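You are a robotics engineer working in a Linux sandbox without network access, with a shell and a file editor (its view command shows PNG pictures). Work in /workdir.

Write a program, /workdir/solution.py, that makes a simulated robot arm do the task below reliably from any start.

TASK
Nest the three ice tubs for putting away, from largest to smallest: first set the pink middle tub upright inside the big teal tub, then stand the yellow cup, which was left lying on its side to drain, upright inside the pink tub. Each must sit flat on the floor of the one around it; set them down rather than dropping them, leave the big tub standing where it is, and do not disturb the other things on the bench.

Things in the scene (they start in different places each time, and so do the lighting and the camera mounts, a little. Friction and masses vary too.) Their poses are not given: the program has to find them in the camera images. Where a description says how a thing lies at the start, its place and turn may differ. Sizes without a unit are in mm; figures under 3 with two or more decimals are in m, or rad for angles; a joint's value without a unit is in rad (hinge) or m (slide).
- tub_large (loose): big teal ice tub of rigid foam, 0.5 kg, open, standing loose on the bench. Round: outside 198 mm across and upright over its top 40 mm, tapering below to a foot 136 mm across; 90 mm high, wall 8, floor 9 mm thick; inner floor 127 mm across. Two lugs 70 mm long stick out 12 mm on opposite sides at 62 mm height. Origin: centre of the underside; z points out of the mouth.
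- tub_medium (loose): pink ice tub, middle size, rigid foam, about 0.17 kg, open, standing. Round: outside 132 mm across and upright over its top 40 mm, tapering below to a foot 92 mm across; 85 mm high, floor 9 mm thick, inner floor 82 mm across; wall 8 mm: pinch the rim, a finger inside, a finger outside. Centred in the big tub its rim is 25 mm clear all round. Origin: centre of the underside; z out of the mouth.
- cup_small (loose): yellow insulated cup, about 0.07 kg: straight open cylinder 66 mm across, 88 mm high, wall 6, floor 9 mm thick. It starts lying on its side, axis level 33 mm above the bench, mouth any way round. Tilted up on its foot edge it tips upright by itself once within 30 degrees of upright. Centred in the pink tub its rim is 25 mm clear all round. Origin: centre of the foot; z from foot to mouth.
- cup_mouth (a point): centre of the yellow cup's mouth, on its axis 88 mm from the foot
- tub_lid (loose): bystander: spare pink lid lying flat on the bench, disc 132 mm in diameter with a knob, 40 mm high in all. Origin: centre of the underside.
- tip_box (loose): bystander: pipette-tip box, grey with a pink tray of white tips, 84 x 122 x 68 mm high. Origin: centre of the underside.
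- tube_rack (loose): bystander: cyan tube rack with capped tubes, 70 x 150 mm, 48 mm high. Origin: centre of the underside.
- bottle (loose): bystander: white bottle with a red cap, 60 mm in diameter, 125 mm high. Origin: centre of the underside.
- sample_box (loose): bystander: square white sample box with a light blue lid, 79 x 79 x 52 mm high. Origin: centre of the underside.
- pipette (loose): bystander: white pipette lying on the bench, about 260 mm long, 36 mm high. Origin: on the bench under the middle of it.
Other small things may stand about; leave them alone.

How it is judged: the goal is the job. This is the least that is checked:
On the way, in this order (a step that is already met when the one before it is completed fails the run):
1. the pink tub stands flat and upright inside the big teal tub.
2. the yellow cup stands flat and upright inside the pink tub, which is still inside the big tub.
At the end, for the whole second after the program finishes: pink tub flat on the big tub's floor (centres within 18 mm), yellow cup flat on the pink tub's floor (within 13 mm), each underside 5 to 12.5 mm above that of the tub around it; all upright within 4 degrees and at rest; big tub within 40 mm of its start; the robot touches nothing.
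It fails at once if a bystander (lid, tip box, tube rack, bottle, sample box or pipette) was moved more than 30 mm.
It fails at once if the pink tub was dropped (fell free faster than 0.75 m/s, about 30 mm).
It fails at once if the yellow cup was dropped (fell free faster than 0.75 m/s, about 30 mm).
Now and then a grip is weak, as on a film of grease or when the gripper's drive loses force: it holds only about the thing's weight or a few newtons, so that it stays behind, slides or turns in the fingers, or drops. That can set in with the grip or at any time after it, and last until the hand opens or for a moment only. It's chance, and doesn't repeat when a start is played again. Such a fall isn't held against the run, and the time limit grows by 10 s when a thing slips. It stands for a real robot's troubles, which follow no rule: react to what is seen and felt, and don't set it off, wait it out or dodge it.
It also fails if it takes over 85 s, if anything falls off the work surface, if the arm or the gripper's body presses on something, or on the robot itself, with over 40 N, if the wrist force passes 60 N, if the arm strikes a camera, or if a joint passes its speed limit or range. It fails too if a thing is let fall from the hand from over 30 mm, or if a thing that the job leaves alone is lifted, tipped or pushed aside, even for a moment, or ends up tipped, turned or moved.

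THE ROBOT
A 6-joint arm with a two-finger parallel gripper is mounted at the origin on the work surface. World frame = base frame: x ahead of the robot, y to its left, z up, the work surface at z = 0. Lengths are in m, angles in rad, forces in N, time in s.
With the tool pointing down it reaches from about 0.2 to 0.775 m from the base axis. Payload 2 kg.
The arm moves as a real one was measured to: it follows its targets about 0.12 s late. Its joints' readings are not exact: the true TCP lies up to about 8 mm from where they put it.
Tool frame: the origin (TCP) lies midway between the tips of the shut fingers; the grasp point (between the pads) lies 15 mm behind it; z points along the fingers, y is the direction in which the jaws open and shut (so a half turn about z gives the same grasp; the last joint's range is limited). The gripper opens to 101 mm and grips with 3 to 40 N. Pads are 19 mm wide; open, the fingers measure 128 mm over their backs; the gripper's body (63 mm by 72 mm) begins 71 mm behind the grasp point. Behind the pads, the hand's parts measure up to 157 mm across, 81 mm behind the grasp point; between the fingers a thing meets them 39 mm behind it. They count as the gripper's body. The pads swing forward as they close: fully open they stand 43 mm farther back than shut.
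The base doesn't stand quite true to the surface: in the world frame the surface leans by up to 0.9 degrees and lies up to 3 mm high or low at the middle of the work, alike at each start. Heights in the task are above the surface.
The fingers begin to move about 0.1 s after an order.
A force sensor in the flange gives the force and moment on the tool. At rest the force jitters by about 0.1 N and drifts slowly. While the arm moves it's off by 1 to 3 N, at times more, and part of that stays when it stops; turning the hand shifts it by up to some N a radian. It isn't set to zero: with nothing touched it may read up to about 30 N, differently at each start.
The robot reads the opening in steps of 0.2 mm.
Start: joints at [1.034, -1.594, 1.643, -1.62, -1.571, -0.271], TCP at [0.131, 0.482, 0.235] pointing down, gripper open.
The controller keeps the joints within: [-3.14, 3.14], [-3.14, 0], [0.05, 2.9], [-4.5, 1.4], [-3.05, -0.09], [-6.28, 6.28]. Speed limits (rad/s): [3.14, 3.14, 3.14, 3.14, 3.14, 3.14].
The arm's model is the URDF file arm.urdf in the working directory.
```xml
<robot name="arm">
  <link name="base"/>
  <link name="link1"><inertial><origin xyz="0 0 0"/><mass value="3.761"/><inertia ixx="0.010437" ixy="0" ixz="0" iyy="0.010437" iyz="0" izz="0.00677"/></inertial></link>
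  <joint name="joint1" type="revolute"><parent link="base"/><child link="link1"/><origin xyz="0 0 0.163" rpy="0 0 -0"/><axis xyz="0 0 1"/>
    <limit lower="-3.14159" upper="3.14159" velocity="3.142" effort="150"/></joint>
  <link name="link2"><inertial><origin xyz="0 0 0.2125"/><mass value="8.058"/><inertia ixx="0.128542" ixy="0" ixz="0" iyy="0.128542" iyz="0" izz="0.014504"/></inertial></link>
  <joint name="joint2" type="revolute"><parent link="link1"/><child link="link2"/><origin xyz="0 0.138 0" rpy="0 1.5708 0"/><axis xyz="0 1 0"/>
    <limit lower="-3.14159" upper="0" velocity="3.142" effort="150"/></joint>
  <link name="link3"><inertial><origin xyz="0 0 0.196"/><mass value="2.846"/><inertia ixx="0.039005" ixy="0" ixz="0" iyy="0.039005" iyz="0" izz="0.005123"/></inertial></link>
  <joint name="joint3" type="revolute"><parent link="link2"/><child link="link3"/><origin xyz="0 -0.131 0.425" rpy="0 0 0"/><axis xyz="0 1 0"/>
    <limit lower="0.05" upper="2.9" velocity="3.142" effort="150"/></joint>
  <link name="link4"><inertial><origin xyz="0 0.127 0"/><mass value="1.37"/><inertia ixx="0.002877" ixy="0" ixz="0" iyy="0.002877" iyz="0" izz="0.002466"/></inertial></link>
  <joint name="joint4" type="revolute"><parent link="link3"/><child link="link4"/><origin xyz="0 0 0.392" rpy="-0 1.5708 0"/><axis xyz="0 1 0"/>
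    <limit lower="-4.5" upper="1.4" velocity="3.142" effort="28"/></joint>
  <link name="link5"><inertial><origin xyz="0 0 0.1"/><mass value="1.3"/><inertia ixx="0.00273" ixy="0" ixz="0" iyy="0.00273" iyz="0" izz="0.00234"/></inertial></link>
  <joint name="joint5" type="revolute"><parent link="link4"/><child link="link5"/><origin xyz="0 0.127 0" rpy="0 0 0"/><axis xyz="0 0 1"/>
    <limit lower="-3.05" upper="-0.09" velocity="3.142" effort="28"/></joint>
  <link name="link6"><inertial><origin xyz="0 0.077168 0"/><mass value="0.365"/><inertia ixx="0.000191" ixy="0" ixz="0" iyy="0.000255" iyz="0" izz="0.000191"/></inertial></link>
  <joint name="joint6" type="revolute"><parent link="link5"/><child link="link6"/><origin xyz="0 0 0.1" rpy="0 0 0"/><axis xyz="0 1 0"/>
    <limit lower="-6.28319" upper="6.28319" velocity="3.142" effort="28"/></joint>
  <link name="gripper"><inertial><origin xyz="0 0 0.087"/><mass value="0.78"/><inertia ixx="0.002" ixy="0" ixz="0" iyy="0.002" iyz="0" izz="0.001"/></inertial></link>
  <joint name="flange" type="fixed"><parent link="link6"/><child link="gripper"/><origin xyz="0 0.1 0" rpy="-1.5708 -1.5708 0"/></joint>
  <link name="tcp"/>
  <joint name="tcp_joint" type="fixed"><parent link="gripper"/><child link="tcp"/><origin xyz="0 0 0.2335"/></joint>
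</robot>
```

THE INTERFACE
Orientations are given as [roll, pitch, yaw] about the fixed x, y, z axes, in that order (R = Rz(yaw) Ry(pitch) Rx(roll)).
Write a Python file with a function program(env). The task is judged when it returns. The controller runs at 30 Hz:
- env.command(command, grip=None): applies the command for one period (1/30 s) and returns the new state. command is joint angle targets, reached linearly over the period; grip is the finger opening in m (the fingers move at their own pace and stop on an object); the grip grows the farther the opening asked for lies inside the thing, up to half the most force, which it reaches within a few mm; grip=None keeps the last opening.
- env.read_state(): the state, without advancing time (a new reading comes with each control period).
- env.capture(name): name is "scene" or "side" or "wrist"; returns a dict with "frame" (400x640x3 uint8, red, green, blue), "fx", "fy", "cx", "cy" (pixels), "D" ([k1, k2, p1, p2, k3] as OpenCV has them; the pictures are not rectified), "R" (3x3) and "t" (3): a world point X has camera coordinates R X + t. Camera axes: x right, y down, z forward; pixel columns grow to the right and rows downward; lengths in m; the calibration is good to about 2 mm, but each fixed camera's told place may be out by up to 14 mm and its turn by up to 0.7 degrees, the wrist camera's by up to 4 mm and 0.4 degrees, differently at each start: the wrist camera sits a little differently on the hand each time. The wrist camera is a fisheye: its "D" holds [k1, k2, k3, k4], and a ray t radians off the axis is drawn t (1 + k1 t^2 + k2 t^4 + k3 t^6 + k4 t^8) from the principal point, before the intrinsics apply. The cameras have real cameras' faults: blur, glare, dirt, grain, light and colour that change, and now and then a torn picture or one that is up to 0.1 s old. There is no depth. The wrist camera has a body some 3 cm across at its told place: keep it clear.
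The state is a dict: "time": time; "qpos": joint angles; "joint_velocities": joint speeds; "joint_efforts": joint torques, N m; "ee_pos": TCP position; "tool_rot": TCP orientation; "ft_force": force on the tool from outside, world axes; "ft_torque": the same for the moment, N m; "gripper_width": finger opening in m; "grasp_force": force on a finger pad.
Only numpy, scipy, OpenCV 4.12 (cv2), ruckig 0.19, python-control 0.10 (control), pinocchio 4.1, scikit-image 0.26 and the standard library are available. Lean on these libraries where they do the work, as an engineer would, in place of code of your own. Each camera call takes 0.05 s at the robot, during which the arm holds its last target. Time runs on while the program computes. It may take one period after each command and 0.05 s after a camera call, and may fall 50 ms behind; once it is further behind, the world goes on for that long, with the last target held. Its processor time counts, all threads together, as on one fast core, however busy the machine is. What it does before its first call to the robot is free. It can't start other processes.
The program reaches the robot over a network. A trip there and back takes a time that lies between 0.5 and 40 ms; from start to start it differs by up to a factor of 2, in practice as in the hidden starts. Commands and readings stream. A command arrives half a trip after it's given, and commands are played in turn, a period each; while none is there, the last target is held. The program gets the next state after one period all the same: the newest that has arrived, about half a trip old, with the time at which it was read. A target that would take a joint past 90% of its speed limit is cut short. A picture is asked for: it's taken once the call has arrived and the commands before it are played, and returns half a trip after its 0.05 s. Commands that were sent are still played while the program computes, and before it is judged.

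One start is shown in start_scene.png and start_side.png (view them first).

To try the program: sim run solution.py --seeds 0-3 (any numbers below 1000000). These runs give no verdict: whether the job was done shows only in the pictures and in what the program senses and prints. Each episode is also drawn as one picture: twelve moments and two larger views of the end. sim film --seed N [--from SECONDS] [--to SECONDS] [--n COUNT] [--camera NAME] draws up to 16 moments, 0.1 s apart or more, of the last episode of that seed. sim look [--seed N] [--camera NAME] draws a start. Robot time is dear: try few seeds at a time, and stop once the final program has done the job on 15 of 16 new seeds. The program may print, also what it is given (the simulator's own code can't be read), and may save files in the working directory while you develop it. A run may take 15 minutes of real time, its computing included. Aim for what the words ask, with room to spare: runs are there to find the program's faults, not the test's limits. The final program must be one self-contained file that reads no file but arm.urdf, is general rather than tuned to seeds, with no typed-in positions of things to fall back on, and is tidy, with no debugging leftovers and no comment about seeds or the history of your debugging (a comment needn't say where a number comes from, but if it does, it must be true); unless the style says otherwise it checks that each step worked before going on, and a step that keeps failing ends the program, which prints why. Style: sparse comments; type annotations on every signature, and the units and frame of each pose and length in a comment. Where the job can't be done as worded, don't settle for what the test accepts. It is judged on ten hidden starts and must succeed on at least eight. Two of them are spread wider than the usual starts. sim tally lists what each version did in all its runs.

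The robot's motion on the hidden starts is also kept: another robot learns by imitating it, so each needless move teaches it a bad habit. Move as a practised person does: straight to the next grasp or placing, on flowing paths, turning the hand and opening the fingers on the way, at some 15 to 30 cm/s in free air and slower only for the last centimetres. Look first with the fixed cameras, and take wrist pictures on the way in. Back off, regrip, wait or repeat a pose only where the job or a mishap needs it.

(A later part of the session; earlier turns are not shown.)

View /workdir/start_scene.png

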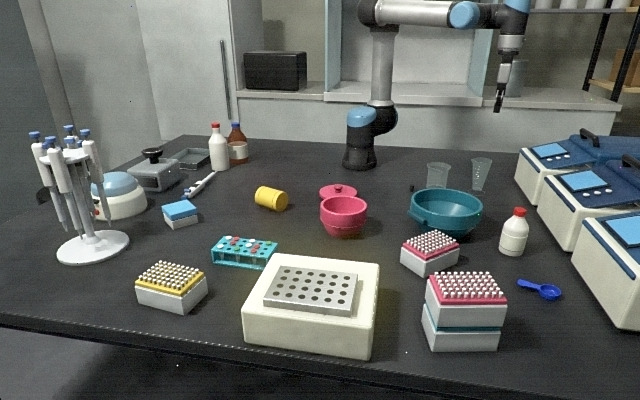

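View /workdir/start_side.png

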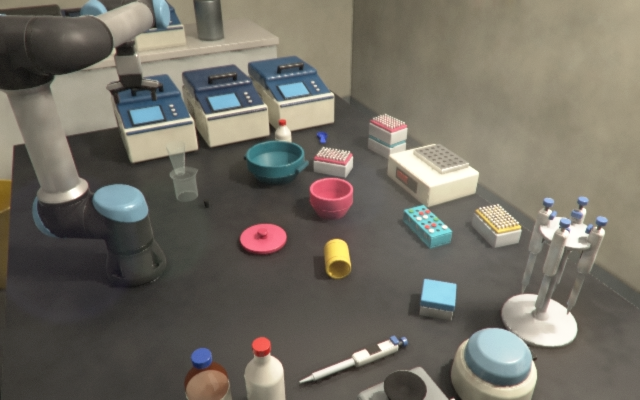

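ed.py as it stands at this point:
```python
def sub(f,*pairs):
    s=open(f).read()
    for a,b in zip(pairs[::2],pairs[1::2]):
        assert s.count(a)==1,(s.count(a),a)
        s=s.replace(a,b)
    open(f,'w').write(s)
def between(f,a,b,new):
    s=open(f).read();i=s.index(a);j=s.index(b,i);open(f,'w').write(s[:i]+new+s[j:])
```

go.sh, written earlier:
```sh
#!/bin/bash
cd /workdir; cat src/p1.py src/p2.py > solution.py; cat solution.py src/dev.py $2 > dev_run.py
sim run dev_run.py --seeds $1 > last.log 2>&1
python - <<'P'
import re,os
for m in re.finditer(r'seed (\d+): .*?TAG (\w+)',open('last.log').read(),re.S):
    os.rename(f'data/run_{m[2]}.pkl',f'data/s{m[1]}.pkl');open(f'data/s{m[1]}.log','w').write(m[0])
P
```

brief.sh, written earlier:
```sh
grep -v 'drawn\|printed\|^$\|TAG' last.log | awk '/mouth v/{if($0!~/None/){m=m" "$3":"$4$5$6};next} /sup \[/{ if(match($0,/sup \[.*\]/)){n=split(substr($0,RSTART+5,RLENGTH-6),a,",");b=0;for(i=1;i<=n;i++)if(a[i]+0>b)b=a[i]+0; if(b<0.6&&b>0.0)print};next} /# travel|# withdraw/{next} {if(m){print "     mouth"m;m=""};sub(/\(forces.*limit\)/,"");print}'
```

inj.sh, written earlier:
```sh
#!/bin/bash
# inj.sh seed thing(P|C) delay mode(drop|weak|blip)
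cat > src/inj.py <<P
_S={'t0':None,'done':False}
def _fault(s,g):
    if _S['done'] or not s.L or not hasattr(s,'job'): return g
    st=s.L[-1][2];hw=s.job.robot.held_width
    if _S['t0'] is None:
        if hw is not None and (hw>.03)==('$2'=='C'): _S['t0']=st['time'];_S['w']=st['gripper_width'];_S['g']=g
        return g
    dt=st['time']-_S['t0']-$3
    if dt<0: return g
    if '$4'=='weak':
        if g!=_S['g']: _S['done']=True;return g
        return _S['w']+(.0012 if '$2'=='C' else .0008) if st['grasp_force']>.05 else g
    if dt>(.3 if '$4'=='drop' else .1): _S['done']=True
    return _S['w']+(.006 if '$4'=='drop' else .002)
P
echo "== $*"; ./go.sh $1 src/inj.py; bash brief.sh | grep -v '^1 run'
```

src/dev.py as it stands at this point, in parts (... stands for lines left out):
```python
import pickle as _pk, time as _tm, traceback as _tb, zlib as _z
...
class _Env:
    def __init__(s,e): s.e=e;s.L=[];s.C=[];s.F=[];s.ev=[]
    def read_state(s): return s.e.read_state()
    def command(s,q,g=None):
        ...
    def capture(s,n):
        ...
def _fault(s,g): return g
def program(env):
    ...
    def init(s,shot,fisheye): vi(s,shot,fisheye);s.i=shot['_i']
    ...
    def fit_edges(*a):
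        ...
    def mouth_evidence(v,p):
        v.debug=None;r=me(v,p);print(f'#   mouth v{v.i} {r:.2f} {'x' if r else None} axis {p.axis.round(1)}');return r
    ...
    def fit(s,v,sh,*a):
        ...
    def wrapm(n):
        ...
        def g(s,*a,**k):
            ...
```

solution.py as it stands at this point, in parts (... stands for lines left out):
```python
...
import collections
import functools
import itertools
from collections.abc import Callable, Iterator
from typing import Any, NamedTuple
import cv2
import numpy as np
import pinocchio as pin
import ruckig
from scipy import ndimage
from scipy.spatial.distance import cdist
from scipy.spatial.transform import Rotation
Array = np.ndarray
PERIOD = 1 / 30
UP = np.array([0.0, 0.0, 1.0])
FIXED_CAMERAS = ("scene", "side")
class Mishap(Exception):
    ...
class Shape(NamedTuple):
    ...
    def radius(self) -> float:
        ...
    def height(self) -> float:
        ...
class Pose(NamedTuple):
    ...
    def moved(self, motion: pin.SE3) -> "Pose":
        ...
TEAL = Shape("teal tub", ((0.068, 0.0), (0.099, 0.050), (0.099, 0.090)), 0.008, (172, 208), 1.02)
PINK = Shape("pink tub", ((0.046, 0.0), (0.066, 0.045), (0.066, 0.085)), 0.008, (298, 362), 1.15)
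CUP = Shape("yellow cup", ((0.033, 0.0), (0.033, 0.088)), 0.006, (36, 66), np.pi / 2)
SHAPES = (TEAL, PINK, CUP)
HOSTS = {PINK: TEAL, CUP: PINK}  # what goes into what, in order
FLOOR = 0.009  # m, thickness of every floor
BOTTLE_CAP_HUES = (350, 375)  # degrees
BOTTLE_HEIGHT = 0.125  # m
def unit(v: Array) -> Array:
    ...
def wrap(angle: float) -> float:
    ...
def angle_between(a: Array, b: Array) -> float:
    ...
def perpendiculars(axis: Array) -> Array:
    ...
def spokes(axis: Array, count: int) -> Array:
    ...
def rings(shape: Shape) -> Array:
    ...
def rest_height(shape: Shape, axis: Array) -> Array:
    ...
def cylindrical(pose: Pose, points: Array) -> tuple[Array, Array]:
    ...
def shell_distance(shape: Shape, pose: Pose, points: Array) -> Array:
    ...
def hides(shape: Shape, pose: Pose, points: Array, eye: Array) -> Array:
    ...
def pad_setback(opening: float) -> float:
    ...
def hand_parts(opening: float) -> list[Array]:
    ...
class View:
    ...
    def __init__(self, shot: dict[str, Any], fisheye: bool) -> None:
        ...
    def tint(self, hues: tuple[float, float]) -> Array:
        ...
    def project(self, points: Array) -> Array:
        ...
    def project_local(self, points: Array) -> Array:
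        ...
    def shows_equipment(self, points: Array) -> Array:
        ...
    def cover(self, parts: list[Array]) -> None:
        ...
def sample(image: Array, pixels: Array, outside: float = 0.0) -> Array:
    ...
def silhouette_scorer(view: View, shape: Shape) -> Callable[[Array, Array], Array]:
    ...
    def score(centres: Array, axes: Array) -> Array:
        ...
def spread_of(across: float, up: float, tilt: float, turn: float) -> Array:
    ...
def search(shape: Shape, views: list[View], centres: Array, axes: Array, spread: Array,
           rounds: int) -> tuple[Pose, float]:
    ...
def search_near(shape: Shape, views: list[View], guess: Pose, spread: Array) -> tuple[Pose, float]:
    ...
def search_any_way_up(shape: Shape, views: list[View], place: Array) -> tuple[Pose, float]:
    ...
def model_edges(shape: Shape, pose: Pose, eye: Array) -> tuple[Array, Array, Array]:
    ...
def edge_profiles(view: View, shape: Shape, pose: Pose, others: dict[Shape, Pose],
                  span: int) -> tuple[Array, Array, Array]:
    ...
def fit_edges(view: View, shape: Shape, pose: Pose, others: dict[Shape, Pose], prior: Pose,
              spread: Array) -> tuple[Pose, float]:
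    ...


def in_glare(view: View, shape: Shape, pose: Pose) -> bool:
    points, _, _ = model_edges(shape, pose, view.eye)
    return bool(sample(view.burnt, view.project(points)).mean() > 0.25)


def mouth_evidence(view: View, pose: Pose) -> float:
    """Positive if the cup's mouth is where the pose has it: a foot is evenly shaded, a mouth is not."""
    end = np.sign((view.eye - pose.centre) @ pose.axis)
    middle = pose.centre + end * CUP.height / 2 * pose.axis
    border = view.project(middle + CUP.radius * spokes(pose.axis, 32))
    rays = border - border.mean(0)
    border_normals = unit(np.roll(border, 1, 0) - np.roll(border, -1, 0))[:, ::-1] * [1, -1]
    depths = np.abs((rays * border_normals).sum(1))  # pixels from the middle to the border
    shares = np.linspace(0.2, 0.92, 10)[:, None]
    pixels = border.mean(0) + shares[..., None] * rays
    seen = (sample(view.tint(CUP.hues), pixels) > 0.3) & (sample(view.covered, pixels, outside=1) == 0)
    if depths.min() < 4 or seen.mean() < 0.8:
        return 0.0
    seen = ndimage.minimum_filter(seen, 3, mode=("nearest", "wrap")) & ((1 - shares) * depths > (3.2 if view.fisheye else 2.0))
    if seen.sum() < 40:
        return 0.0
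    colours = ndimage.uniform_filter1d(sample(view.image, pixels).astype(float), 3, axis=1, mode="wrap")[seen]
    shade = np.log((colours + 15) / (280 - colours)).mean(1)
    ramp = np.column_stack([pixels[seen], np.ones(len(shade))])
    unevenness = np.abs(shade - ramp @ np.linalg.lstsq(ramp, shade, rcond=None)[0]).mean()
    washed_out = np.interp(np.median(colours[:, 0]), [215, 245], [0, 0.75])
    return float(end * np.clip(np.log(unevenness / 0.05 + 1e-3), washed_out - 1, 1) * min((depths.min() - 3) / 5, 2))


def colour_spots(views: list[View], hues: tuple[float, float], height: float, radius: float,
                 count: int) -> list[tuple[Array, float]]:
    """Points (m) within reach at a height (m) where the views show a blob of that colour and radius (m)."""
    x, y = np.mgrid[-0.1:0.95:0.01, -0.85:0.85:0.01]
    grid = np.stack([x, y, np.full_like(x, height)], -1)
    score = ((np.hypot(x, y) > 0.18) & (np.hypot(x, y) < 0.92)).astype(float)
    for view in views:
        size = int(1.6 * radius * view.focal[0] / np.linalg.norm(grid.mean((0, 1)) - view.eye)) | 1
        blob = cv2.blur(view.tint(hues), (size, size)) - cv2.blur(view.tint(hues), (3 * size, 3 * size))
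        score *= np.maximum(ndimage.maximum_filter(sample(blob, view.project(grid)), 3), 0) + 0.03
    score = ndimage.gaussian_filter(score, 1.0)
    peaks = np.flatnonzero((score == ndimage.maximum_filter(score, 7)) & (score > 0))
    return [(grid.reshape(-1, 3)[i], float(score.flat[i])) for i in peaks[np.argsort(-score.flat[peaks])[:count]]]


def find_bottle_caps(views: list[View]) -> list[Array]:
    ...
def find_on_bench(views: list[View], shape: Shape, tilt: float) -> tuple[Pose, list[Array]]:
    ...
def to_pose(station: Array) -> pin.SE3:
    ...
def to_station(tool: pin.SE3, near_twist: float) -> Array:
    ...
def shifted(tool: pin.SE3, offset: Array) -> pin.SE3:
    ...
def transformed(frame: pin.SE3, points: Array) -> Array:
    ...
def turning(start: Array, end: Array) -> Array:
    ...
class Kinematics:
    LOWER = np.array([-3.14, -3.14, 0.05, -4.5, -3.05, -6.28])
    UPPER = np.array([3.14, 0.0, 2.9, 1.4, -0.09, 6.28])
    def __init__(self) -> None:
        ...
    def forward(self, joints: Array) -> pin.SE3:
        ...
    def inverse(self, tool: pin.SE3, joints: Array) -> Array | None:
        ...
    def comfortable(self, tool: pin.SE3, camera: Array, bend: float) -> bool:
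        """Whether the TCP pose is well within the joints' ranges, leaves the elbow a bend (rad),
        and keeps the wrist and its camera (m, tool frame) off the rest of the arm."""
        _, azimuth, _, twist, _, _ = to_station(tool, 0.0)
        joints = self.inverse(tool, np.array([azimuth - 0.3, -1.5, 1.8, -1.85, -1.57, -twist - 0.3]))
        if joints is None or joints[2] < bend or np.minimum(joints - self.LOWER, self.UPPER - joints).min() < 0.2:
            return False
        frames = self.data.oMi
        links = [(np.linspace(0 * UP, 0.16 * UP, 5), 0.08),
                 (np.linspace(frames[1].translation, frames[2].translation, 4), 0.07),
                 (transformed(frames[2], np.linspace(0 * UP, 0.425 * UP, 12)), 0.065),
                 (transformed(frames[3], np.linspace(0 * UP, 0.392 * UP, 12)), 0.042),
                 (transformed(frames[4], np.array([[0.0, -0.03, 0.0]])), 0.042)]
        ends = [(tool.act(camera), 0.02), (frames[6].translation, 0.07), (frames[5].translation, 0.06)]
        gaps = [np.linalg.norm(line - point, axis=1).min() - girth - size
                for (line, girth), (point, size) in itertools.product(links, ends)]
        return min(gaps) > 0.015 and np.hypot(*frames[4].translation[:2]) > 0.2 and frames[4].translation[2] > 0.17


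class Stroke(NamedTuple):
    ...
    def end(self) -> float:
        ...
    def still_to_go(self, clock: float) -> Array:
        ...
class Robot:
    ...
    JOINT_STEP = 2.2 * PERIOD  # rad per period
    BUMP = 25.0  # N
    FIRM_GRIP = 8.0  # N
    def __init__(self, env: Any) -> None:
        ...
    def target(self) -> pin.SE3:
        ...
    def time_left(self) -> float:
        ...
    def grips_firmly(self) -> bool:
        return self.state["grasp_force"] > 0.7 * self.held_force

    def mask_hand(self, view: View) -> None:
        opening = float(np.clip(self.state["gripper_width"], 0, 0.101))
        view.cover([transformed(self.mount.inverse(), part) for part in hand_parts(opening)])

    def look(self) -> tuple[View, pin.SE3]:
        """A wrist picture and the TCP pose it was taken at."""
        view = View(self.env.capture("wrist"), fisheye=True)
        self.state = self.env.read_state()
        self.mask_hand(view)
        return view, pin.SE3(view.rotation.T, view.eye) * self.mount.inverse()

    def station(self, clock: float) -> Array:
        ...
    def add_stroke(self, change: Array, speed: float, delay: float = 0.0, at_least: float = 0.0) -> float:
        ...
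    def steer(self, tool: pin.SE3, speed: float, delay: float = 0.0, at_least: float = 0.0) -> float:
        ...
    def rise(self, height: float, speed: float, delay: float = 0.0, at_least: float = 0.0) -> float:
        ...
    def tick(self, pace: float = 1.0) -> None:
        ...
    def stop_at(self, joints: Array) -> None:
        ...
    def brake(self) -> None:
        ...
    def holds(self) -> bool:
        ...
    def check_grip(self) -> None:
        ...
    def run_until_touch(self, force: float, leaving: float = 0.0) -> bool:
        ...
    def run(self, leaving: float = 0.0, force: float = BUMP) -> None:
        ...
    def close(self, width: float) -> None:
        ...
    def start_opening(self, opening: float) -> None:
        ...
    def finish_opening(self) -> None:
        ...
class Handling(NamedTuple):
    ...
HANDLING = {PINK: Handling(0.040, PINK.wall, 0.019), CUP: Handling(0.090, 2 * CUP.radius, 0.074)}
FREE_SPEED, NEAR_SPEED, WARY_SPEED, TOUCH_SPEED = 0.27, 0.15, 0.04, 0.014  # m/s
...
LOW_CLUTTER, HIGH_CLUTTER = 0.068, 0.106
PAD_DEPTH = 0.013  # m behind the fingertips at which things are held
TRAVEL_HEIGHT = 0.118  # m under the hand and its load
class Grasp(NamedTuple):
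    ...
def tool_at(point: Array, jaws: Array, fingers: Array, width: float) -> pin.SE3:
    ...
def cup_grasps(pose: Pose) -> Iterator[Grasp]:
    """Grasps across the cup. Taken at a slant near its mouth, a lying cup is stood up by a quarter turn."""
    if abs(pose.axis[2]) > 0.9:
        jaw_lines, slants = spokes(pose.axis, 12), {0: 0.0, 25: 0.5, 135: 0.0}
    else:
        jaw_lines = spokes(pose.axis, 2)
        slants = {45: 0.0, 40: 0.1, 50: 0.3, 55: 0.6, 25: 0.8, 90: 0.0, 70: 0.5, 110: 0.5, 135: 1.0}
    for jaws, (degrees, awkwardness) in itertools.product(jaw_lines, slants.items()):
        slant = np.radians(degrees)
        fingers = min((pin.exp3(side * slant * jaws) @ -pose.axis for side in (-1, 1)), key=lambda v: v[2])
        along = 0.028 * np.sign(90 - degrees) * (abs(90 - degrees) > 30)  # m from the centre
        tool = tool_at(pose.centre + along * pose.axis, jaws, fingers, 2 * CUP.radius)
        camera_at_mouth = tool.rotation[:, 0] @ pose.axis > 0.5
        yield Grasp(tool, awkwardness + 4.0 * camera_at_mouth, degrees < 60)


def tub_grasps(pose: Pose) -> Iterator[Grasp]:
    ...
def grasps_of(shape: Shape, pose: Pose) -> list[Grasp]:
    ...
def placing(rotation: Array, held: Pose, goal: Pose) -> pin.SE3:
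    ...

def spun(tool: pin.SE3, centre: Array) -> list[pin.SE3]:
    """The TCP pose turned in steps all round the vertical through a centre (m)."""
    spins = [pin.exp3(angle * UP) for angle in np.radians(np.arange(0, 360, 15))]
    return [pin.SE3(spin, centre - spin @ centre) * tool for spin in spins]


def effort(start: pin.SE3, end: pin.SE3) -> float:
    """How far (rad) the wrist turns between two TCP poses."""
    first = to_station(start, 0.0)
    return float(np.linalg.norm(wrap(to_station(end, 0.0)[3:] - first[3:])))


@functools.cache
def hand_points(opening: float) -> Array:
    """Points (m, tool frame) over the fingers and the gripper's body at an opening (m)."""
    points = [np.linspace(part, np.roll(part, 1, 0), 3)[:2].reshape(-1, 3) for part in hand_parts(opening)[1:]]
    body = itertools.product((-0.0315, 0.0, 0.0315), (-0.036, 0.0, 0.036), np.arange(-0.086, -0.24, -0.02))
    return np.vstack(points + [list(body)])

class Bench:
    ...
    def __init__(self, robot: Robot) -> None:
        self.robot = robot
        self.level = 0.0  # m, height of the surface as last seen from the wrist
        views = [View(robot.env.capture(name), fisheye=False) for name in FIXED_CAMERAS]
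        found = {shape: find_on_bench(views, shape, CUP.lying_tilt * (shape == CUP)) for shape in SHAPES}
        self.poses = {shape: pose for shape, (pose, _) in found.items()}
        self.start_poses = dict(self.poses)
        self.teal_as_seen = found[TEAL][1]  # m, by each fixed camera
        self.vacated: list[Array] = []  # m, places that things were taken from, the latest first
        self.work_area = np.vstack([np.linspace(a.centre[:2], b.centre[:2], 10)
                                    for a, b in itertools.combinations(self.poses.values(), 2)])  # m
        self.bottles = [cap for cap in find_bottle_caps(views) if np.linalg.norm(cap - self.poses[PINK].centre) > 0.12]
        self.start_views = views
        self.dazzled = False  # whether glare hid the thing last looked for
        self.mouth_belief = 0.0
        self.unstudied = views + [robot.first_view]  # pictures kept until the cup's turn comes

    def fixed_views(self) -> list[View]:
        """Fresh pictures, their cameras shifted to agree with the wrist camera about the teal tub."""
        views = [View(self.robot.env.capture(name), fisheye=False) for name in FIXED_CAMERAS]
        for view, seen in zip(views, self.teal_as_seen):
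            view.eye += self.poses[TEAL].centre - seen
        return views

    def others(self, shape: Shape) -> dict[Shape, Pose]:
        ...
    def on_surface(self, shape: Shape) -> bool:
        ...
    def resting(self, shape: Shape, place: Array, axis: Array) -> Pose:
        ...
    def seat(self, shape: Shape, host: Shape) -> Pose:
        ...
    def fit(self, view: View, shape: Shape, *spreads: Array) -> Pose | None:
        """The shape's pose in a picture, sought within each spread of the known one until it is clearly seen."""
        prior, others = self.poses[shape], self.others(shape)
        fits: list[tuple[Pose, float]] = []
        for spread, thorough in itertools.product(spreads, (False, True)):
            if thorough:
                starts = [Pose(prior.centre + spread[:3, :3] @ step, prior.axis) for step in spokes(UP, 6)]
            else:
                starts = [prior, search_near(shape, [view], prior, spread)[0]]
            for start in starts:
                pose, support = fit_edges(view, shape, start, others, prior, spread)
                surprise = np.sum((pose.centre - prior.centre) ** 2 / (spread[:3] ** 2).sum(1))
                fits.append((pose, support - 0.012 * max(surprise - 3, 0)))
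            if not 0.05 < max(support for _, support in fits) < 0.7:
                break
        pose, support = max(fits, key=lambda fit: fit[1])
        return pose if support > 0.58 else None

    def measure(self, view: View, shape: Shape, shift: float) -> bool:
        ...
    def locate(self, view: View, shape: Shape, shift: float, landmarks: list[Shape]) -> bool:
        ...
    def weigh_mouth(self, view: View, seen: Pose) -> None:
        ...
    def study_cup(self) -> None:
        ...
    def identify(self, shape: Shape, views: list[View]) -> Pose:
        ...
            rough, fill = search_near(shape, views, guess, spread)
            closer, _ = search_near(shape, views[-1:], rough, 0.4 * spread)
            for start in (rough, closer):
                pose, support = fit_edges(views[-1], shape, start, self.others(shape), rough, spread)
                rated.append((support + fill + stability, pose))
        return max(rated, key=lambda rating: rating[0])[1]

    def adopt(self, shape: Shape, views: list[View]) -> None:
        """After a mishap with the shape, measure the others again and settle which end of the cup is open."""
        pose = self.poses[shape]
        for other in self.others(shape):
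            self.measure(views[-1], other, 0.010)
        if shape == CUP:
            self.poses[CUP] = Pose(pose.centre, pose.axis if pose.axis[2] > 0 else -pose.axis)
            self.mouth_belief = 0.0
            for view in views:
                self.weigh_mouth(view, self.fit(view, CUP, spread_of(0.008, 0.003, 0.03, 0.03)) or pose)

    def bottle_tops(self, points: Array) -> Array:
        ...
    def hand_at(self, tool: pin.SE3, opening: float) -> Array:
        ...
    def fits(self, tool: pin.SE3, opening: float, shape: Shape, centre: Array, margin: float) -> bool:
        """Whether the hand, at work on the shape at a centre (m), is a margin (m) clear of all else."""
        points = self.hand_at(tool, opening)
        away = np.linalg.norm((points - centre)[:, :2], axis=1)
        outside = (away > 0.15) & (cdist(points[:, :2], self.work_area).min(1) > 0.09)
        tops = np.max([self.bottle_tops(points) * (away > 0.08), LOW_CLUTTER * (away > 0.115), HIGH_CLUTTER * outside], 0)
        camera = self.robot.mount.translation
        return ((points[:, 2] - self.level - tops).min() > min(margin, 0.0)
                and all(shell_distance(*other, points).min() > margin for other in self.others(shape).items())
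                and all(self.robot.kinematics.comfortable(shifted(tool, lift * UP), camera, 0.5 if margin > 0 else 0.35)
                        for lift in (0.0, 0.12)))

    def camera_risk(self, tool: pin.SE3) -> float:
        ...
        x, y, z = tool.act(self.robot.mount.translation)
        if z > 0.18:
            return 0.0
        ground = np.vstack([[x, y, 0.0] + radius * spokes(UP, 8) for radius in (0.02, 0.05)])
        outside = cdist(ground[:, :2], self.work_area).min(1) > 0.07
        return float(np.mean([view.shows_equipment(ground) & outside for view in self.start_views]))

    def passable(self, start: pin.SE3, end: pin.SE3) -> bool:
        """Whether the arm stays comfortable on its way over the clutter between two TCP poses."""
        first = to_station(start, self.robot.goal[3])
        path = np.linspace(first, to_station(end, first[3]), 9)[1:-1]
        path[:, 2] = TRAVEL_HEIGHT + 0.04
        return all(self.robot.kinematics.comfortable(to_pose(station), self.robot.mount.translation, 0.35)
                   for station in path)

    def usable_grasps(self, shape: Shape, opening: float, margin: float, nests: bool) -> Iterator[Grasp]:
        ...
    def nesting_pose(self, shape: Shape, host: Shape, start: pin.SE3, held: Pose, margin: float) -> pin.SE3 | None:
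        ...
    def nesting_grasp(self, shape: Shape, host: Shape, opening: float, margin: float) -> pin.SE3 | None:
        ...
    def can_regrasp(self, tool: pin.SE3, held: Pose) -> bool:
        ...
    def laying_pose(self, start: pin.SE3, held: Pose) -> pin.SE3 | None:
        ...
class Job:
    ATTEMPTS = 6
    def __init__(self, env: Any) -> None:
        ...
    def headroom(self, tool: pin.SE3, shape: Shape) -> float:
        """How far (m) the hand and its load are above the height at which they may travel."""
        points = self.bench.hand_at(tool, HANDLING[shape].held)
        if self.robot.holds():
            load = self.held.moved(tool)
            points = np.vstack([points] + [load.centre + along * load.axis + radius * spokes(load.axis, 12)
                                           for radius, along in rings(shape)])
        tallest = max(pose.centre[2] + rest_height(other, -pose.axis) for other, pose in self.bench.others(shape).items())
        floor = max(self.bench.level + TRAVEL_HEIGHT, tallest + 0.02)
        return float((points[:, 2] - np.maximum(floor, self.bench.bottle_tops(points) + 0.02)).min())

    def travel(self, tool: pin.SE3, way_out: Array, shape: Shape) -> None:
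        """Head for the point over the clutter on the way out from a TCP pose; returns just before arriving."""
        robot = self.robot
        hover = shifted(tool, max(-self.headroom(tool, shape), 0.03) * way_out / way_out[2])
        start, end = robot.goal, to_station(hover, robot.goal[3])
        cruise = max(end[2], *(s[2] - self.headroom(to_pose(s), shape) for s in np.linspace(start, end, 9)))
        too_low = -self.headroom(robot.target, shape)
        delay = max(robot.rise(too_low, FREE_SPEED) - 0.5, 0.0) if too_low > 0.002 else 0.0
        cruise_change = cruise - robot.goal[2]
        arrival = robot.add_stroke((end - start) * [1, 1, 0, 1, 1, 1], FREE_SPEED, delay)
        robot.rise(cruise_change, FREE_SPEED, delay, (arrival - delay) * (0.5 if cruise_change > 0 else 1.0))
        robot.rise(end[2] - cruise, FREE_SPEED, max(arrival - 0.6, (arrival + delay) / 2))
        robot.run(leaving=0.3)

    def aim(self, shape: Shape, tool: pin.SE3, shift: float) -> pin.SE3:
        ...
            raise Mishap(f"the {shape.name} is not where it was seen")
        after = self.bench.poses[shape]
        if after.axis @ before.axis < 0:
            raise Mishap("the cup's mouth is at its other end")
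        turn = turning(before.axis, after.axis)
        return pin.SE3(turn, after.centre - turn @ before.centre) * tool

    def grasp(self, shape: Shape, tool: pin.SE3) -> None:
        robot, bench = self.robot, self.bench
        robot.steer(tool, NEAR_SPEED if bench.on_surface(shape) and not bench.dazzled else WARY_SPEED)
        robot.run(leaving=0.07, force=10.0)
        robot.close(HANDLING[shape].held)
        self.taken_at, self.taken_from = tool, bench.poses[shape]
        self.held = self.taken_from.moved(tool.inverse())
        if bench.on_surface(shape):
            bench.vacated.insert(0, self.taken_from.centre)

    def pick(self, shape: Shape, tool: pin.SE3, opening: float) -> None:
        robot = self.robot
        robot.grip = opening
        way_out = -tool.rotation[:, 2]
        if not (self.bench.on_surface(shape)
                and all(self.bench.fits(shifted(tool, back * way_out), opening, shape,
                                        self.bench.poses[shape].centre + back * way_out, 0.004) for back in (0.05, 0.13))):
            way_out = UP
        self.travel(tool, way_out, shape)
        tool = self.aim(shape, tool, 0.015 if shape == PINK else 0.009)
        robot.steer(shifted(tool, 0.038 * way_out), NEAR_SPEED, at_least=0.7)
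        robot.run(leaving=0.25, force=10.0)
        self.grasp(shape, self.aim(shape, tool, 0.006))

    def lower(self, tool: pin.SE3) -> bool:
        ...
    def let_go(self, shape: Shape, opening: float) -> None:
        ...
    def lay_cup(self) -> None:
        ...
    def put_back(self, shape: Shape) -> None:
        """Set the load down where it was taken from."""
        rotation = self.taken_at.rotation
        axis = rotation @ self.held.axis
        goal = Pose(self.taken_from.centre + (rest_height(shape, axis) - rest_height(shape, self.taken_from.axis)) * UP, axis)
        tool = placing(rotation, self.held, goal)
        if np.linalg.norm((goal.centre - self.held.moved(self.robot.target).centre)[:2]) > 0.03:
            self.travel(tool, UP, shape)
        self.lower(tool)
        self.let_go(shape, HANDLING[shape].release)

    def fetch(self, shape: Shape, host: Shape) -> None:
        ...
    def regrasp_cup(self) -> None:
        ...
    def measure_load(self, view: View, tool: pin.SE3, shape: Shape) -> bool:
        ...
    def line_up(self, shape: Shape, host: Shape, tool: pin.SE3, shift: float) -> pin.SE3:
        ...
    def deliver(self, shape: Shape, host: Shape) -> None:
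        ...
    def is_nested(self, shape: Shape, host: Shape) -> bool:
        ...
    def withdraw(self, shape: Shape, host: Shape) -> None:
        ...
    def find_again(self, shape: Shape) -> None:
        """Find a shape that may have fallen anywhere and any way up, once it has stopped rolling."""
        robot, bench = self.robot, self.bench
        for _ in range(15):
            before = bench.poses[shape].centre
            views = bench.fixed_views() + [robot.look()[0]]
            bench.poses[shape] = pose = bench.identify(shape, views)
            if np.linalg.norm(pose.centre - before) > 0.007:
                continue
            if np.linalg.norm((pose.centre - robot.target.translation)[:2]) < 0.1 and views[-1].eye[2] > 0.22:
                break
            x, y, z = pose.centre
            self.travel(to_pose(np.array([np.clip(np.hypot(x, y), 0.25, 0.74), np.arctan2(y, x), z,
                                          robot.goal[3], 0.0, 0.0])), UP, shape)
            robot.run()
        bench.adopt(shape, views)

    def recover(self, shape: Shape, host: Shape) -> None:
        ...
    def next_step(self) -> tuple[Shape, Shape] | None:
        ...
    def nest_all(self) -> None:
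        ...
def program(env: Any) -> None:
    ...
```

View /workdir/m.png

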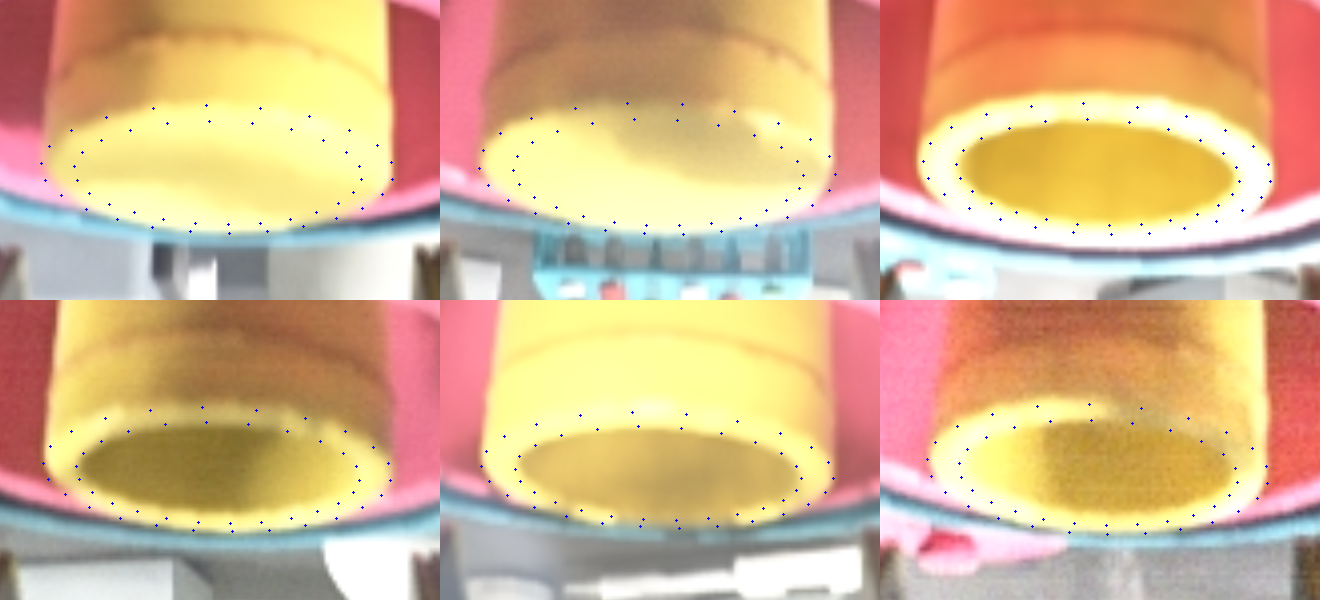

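```bash
cd /workdir; python - <<'E' 2>&1
from solution import *
import pickle
for sd in list(range(24))+[28]:
    L,C,F,ev=pickle.load(open(f'data/s{sd}.pkl','rb'));o=[]
    for f in F:
        p=Pose(*f[2])
        if f[1]!='yellow cup' or p.axis[2]<.9 or f[3]<.55 or C[f[0]][0]!='wrist' or f[0]<8:continue
        v=View(C[f[0]][1],True);b=v.project(p.centre+.044*p.axis+.033*spokes(p.axis,32));r=b-b.mean(0)
        c=sample(v.image,b.mean(0)+np.array([.5,.68,.88])[:,None,None]*r).astype(float);s=np.log((c+15)/(280-c)).mean(2)
        o.append((f[0],round(np.linalg.norm(r,axis=1).min()),float(np.median(s[2]-s[1]-abs(s[1]-s[0])).round(2))))
    print(sd,o)
E
```

```text
0 [(11, 7, -0.02), (12, 7, 0.05), (13, 13, 0.23)]
1 [(28, 7, -0.19), (29, 6, -0.25), (30, 14, 0.07)]
2 [(10, 6, 0.17), (11, 7, 0.27), (12, 13, 0.84)]
3 [(19, 6, -0.33), (20, 5, -0.11), (21, 13, 0.39)]
4 [(19, 32, 1.83)]
5 [(17, 7, -0.35), (18, 7, -0.09), (19, 14, 0.8)]
6 [(22, 6, 0.25), (23, 6, 0.26), (24, 15, 0.24)]
7 [(10, 33, -0.45), (19, 26, 1.67), (20, 32, 1.72), (21, 33, 1.63), (22, 40, 1.48), (23, 40, 1.28), (24, 40, 1.07), (25, 41, 0.95), (26, 34, 1.4)]
8 [(22, 6, 0.06), (23, 5, 0.08), (24, 13, 0.31)]
9 [(19, 6, -0.08), (20, 5, -0.04), (21, 15, -0.02)]
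10 [(22, 7, 0.02), (23, 6, 0.12), (24, 14, 0.27)]
11 [(22, 6, 0.17), (23, 6, -0.04), (24, 14, 0.15), (25, 30, 1.19), (26, 33, 1.3)]
12 [(11, 6, -0.24), (12, 7, -0.5), (13, 14, 1.8)]
13 [(64, 6, 0.01), (65, 6, -0.02), (66, 14, 0.07)]
14 [(10, 6, -0.39), (11, 7, -0.32), (12, 15, 0.04)]
15 [(18, 6, -0.15), (19, 6, -0.01), (20, 15, 0.83)]
16 [(21, 6, 0.16), (22, 5, -0.37), (23, 14, 1.32)]
17 [(53, 3, -0.26), (54, 4, -0.13), (55, 9, -0.22)]
18 [(22, 6, 0.15), (23, 6, 0.22), (24, 13, 0.44)]
19 [(10, 6, -0.25), (11, 6, -0.01), (12, 14, 0.41)]
20 [(10, 4, -0.15), (11, 3, -0.14), (12, 9, 0.34)]
21 [(23, 6, -0.2), (24, 6, -0.08), (25, 12, 0.05)]
22 [(10, 7, -0.48), (11, 5, -0.57), (12, 15, -0.11)]
23 [(17, 8, -0.43), (18, 8, -0.39), (19, 15, 1.44)]
28 [(11, 6, 0.15), (12, 7, 0.1), (13, 14, 0.57)]
```

```bash
cd /workdir; cat > ends.py <<'E'
from solution import *
import pickle,sys
o=[]
for sd in sys.argv[1:]:
    L,C,F,ev=pickle.load(open(f'data/s{sd}.pkl','rb'));f=[f for f in F if f[1]=='yellow cup' and f[3]>.45 and f[0]>7][-1];p=Pose(*f[2]);v=View(C[f[0]][1],True)
    m=p.centre+.044*p.axis;c=v.project(m);k=2.2
    im=cv2.warpAffine(np.array(C[f[0]][1]['frame'])[:,:,::-1].copy(),np.array([[k,0,130-k*c[0]],[0,k,100-k*c[1]]]),(260,180))
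    b=v.project(m+.033*spokes(p.axis,32));r=b-b.mean(0)
    c=sample(v.image,b.mean(0)+np.linspace(.1,.94,15)[:,None,None]*r).astype(float);s=np.log((c+15)/(280-c)).mean(2);g=np.diff(s,axis=0)
    cv2.putText(im,f'{sd} {np.median(g[9:].max(0)):.2f} {np.median(abs(g[2:7]).max(0)):.2f}',(3,16),0,.55,(255,0,0),2);o.append(im)
while len(o)%7:o.append(o[0]*0)
cv2.imwrite('m.png',np.vstack([np.hstack(o[i:i+7]) for i in range(0,len(o),7)]))
E
python ends.py $(seq 0 23) 28 2>&1
```

View /workdir/m.png

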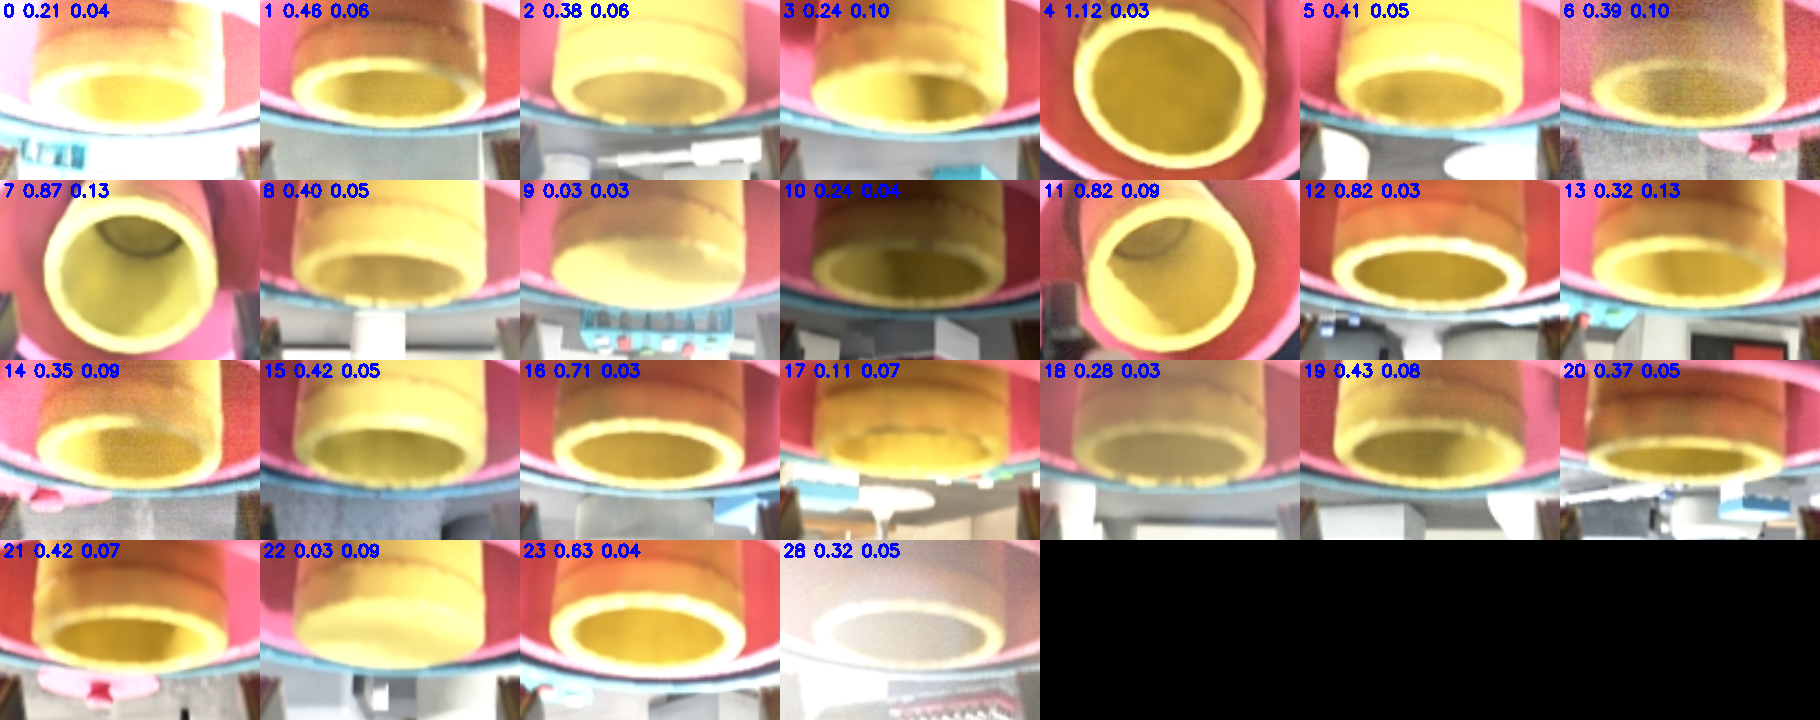

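```bash
cd /workdir; python - <<'E' 2>&1
from ed import *
f='src/p1.py'
between(f,"def mouth_evidence","def colour_spots",'''def shade_of(colours: Array) -> Array:
    """Brightness on a scale that keeps contrasts alike in shadow and near white."""
    return np.log((colours + 15.0) / (280.0 - colours)).mean(-1)


def mouth_evidence(view: View, pose: Pose) -> float:
    """Positive if the cup's mouth is where the pose has it. A foot is evenly shaded and a mouth is not;
    shadows fall on an end that faces up, so there the mouth's bright rim decides."""
    end = np.sign((view.eye - pose.centre) @ pose.axis)
    border = view.project(pose.centre + end * CUP.height / 2 * pose.axis + CUP.radius * spokes(pose.axis, 32))
    rays = border - border.mean(0)
    border_normals = unit(np.roll(border, 1, 0) - np.roll(border, -1, 0))[:, ::-1] * [1, -1]
    depths = np.abs((rays * border_normals).sum(1))  # pixels from the middle to the border
    shares = np.linspace(0.16, 0.94, 14)[:, None]
    pixels = border.mean(0) + shares[..., None] * rays
    colours = sample(view.image, pixels).astype(float)
    seen = (sample(view.tint(CUP.hues), pixels) > 0.3) & (sample(view.covered, pixels, outside=1) == 0)
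    if depths.min() < 4 or seen.mean() < 0.8:
        return 0.0
    if end * pose.axis[2] > 0.9:
        rim_step = np.median(np.diff(shade_of(colours[-6:]), axis=0).max(0))
        return float(end * 2.5 * np.clip(np.log(max(rim_step, 0.01) / 0.07), -1, 1)) if depths.min() > 9 else 0.0
    seen = ndimage.minimum_filter(seen, 3, mode=("nearest", "wrap"))
    seen &= (1 - shares) * depths > (3.2 if view.fisheye else 2.0)
    if seen.sum() < 60:
        return 0.0
    colours = ndimage.uniform_filter1d(colours, 3, axis=1, mode="wrap")[seen]
    shade = shade_of(colours)
    ramp = np.column_stack([pixels[seen], np.ones(len(shade))])
    unevenness = np.abs(shade - ramp @ np.linalg.lstsq(ramp, shade, rcond=None)[0]).mean()
    washed_out = np.interp(np.median(colours[:, 0]), [215, 245], [0, 0.75])
    return float(end * np.clip(np.log(unevenness / 0.05 + 1e-3), washed_out - 1, 1) * min((depths.min() - 3) / 5, 2))


''')
f='src/p2.py'
between(f,"def effort(","@functools.cache","")
s=open(f).read();s=s.replace(" effort("," self.effort(");open(f,'w').write(s)
sub(f,'''    def passable(''','''    def path(self, start: pin.SE3, end: pin.SE3) -> tuple[Array, Array]:
        """The stations between which the arm would move from one TCP pose to another."""
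        first = to_station(start, self.robot.goal[3])
        return first, to_station(end, first[3])

    def effort(self, start: pin.SE3, end: pin.SE3) -> float:
        """How far (rad) the wrist turns between two TCP poses."""
        return float(np.linalg.norm(np.subtract(*self.path(start, end))[3:]))

    def passable(''','''        first = to_station(start, self.robot.goal[3])
        path = np.linspace(first, to_station(end, first[3]), 9)[1:-1]
''','''        path = np.linspace(*self.path(start, end), 9)[1:-1]
''',
'''        camera_at_mouth = tool.rotation[:, 0] @ pose.axis > 0.5
        yield Grasp(tool, awkwardness + 4.0 * camera_at_mouth, degrees < 60)''','''        camera_ends_low = tool.rotation[:, 0] @ pose.axis * (1 if along >= 0 else -1) > 0.5
        yield Grasp(tool, awkwardness + 4.0 * camera_ends_low, degrees < 60)''',
'''    if abs(pose.axis[2]) > 0.9:
        jaw_lines''','''    # Slants are degrees between the hand and the cup's axis, each with its awkwardness.
    if abs(pose.axis[2]) > 0.9:
        jaw_lines''',
"in fits) < 0.7:","in fits) < 0.66:","support > 0.58 else","support > 0.53 else",
'''    def adopt(self, shape: Shape, views: list[View]) -> None:
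        """After a mishap with the shape, measure the others again and settle which end of the cup is open."""''',
'''    def adopt(self, shape: Shape, before: Pose, views: list[View]) -> None:
        """After a mishap with the shape, measure the others again and settle which end of the cup is open."""''',
'''            self.poses[CUP] = Pose(pose.centre, pose.axis if pose.axis[2] > 0 else -pose.axis)
            self.mouth_belief = 0.0
''','''            stayed = np.linalg.norm(pose.centre - before.centre) < 0.03 and abs(pose.axis @ before.axis) > 0.95
            likely = before.axis if stayed else UP
            self.poses[CUP] = Pose(pose.centre, pose.axis if pose.axis @ likely > 0 else -pose.axis)
            self.mouth_belief = min(self.mouth_belief, 1.0) if stayed else 0.0
''',
'''        for _ in range(15):
            before =''','''        last_known = bench.poses[shape]
        for _ in range(15):
            before =''',"bench.adopt(shape, views)","bench.adopt(shape, last_known, views)",
'''        tops = np.max([self.bottle_tops(points) * (away > 0.08), LOW_CLUTTER * (away > 0.115), HIGH_CLUTTER * outside], 0)
''','''        clutter = np.where(outside, HIGH_CLUTTER, LOW_CLUTTER * (away > 0.115))
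        tops = np.maximum(clutter, self.bottle_tops(points) * (away > 0.08))
''',
'''        tallest = max(pose.centre[2] + rest_height(other, -pose.axis) for other, pose in self.bench.others(shape).items())
''','''        others = self.bench.others(shape).items()
        tallest = max(pose.centre[2] + rest_height(other, -pose.axis) for other, pose in others)
''',
'''        robot = self.robot
        robot.grip = opening
        way_out = -tool.rotation[:, 2]
        if not (self.bench.on_surface(shape)
                and all(self.bench.fits(shifted(tool, back * way_out), opening, shape,
                                        self.bench.poses[shape].centre + back * way_out, 0.004) for back in (0.05, 0.13))):
            way_out = UP
''','''        """Approach a TCP pose at an opening (m), along the fingers if there is room, else from above, and grip."""
        robot, bench = self.robot, self.bench
        robot.grip = opening
        backward = -tool.rotation[:, 2]
        roomy = all(bench.fits(shifted(tool, offset), opening, shape, bench.poses[shape].centre + offset, 0.004)
                    for offset in (0.05 * backward, 0.13 * backward))
        way_out = backward if roomy and bench.on_surface(shape) else UP
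''',
'''        goal = Pose(self.taken_from.centre + (rest_height(shape, axis) - rest_height(shape, self.taken_from.axis)) * UP, axis)
''','''        higher = rest_height(shape, axis) - rest_height(shape, self.taken_from.axis)  # m
        goal = Pose(self.taken_from.centre + higher * UP, axis)
''',
'''        views = [View(robot.env.capture(name), fisheye=False) for name in FIXED_CAMERAS]
        found = {shape: find_on_bench(views, shape, CUP.lying_tilt * (shape == CUP)) for shape in SHAPES}
''','''        for tries_left in (2, 1, 0):
            views = robot.survey()
            try:
                found = {shape: find_on_bench(views, shape, CUP.lying_tilt * (shape == CUP)) for shape in SHAPES}
                break
            except Mishap:
                if not tries_left:
                    raise
''',"views = [View(self.robot.env.capture(name), fisheye=False) for name in FIXED_CAMERAS]","views = self.robot.survey()",
'''    def look(self)''','''    def survey(self) -> list[View]:
        return [View(self.env.capture(name), fisheye=False) for name in FIXED_CAMERAS]

    def look(self)''',
'''    def grasp(self, shape: Shape, tool: pin.SE3) -> None:
''','''    def grasp(self, shape: Shape, tool: pin.SE3) -> None:
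        """Move the last stretch to a TCP pose and close the fingers."""
''',
"        links = [(np.linspace(0","        # Points along the links and at the hand's end, each with a radius, m.\n        links = [(np.linspace(0")
sub('src/dev.py',"{'x' if r else None} axis","{', ,' if r else None} axis")
E
cat src/p1.py src/p2.py > solution.py; awk 'length>120{print FILENAME": "FNR}' solution.py; OMP_NUM_THREADS=1 python mock.py 800 2>&1 | tail -20; ./go.sh 22 src/flip.py; bash brief.sh; ./inj.sh 9 P 2.9 blip;  python ends.py 22 9
```

View /workdir/m.png

```text
solution.py: 655
solution.py: 1097
647 [0.578 0.416 0.621] [-0.759  0.607  0.591] -0.07 {'hand': 0.005, 'load': 0.028, 'cam': 0.111, 'dq': 1.958, 'lay': 6.0, 'cpu': 0.054, 'q3': 1.597, 'rb': 0.28, 'turn': 3.891, 'v': 0.303, 't': 39.025, 'sd': 647.0} Trouble with the yellow cup: its mouth is still out of reach.
Trouble with the yellow cup: its mouth is still out of reach.
Trouble with the yellow cup: its mouth is still out of reach.
Trouble with t
648 [0.613 0.505 0.656] [ 0.518 -0.278 -0.482] 0.52 {'hand': 0.005, 'load': 0.028, 'cam': 0.269, 'dq': 2.162, 'lay': 6.0, 'cpu': 0.052, 'q3': 1.49, 'rb': 0.276, 'turn': 4.24, 'v': 0.287, 't': 39.058, 'sd': 648.0} Trouble with the yellow cup: its mouth is still out of reach.
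Trouble with the yellow cup: its mouth is still out of reach.
Trouble with the yellow cup: its mouth is still out of reach.
Trouble with t
hand 0.005 [0.001 0.002 0.005 0.005 0.005]
load 0.025 [0.023 0.024 0.025 0.028 0.028]
cam 0.173 [0.08  0.081 0.188 0.259 0.271]
dq 1.545 [0.59  0.932 1.595 2.166 2.2  ]
lay 0.549 [0. 0. 0. 6. 6.]
cpu 0.043 [0.016 0.027 0.042 0.059 0.213]
q3 1.15 [0.454 0.647 1.168 1.574 1.643]
rb 0.297 [0.191 0.21  0.293 0.382 0.382]
turn 3.101 [0.279 1.018 3.296 4.599 6.381]
v 0.296 [0.273 0.28  0.296 0.31  0.322]
t 19.993 [14.592 15.99  18.458 36.693 42.158]
sd 399.5 [  0.    39.95 399.5  759.05 799.  ]
seed 22: ran (50.14 s, 2.28 s of it while the program computed)
  peaks : {'wrist_N': 10.4, 'joint_speed': 0.56}
    # grasp 3.97-5.07 [ 0.69  0.03  0.06 -0.03 -0.    0.  ] w 0.0074 f 18.0
    # lower 8.03-9.29 [ 0.52 -0.66  0.06 -0.13  0.02 -0.01] contact at 1.1 mm
     mouth v1:-0.20,, v0:0.61,, v3:0.44,, v4:0.43,,
    # grasp 13.55-14.58 [ 0.55  0.57  0.01  2.66 -0.79 -0.  ] w 0.0644 f 23.6
    # lower 18.63-19.83 [ 0.53 -0.79  0.07  2.71  0.79  0.  ] contact at 1.5 mm
    #  20.71 v12 yellow cup [ 0.3698 -0.3631  0.0595] d[-0.7  0.5 -1. ] tilt 1.2 da 1.2 sup [0.52, 0.52, 0.52, 0.51, 0.52, 0.52, 0.53, 0.53]
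    #  21.09 v13 yellow cup [ 0.3696 -0.363   0.0607] d[-1.   0.6  0.3] tilt 2.1 da 2.1 sup [0.51, 0.5, 0.5, 0.51, 0.51, 0.52, 0.5, 0.51]
    #  21.21 v14 yellow cup [ 0.3697 -0.3629  0.0611] d[-0.9  0.7  0.7] tilt 2.2 da 2.2 sup [0.5, 0.51, 0.51, 0.51, 0.51, 0.51, 0.5, 0.5]
    Trouble with the yellow cup: the yellow cup is not seen to stand flat in the pink tub.
    #  23.65 v18 yellow cup [ 0.367  -0.3679  0.0629] d[-1.6 -3.2  0.9] tilt 12.0 da 0.5 sup [0.47, 0.47, 0.48, 0.48, 0.47, 0.47, 0.47, 0.47]
    #  23.72 v19 yellow cup [ 0.3689 -0.3657  0.0619] d[ 0.2 -1.  -0.1] tilt 12.2 da 0.2 sup [0.44, 0.44, 0.44, 0.44, 0.44, 0.44, 0.44, 0.44]
    #  23.77 v20 yellow cup [ 0.3686 -0.3643  0.0627] d[-0.1  0.4  0.8] tilt 12.4 da 0.3 sup [0.5, 0.49, 0.5, 0.5, 0.5, 0.51, 0.49, 0.5]
     mouth v20:2.50,,
    # find_again 21.31-23.77 [ 0.52 -0.78  0.1   2.71  0.    0.  ] Pose(centre=array([ 0.3686, -0.3647,  0.062 ]), axis=array([-0.0303, -0.2081, -0.9776]))
    #  25.52 v21 yellow cup [ 0.3718 -0.3665  0.0622] d[ 3.1 -1.8  0.3] tilt 168.4 da 0.5 sup [0.51, 0.5, 0.51, 0.51, 0.35, 0.53, 0.51, 0.52]
    #  26.12 v22 yellow cup [ 0.3743 -0.3611  0.064 ] d[2.5 5.5 1.8] tilt 168.7 da 0.7 sup [0.46, 0.43, 0.5, 0.47, 0.48, 0.47, 0.48, 0.41]
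    #  26.46 v23 yellow cup [ 0.3738 -0.3606  0.0632] d[2.1 5.9 1. ] tilt 168.6 da 0.7 sup [0.43, 0.51, 0.48, 0.51, 0.44, 0.42, 0.44, 0.44]
    #  26.57 v24 yellow cup [ 0.3745 -0.3609  0.0629] d[2.8 5.6 0.7] tilt 168.8 da 0.7 sup [0.44, 0.45, 0.53, 0.46, 0.46, 0.45, 0.48, 0.46]
     mouth v21:2.50,,
    Trouble with the yellow cup: the yellow cup is not where it was seen.
     mouth v30:2.50,,
    # find_again 27.03-29.30 [ 0.52 -0.77  0.1   4.42  0.    0.  ] Pose(centre=array([ 0.3694, -0.3606,  0.0572]), axis=array([-0.0074, -0.0078, -0.9999]))
     mouth v31:2.50,, v32:2.50,,
    # grasp 31.07-32.47 [ 0.53 -0.74  0.07  4.18  0.8   0.01] w 0.0649 f 20.6
    # lower 35.95-37.35 [ 0.55  0.59  0.01  4.15 -0.79  0.01] contact at 3.1 mm
    # lay_cup 32.47-37.65 [ 0.55  0.59  0.01  4.15 -0.79  0.01] 
     mouth v33:-0.15,, v34:0.10,,
    # grasp 41.24-42.27 [ 0.54  0.57  0.01  1.01 -0.79 -0.  ] w 0.0644 f 25.9
    # lower 46.43-47.63 [ 0.52 -0.81  0.07  1.6   0.78  0.  ] contact at 1.4 mm
     mouth v37:2.50,,
    Done: the three tubs are nested.
1 run
== 9 P 2.9 blip
seed 9: ran (17.94 s, 0.72 s of it while the program computed)
  peaks : {'wrist_N': 10.2, 'joint_speed': 0.56}
    # grasp 2.12-3.23 [ 0.44  0.69  0.05  0.1  -0.    0.  ] w 0.0078 f 16.9
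    Trouble with the pink tub: the grip gave way.
     mouth v10:-0.26,,
    # find_again 6.79-7.58 [ 0.57 -0.5   0.17 -0.02 -0.    0.  ] Pose(centre=array([ 0.4774, -0.3425,  0.0513]), axis=array([-0.0155, -0.0124,  0.9998]))
     mouth v1:0.35,, v2:0.47,, v0:0.04,, v3:0.52,, v4:0.30,, v11:0.97,, v12:0.15,,
    # grasp 10.17-11.20 [ 0.58 -0.02  0.01  1.06 -0.79  0.  ] w 0.0644 f 26.0
    # lower 14.28-15.48 [ 0.58 -0.65  0.07  1.17  0.79  0.  ] contact at 1.7 mm
     mouth v15:2.50,,
    Done: the three tubs are nested.
```

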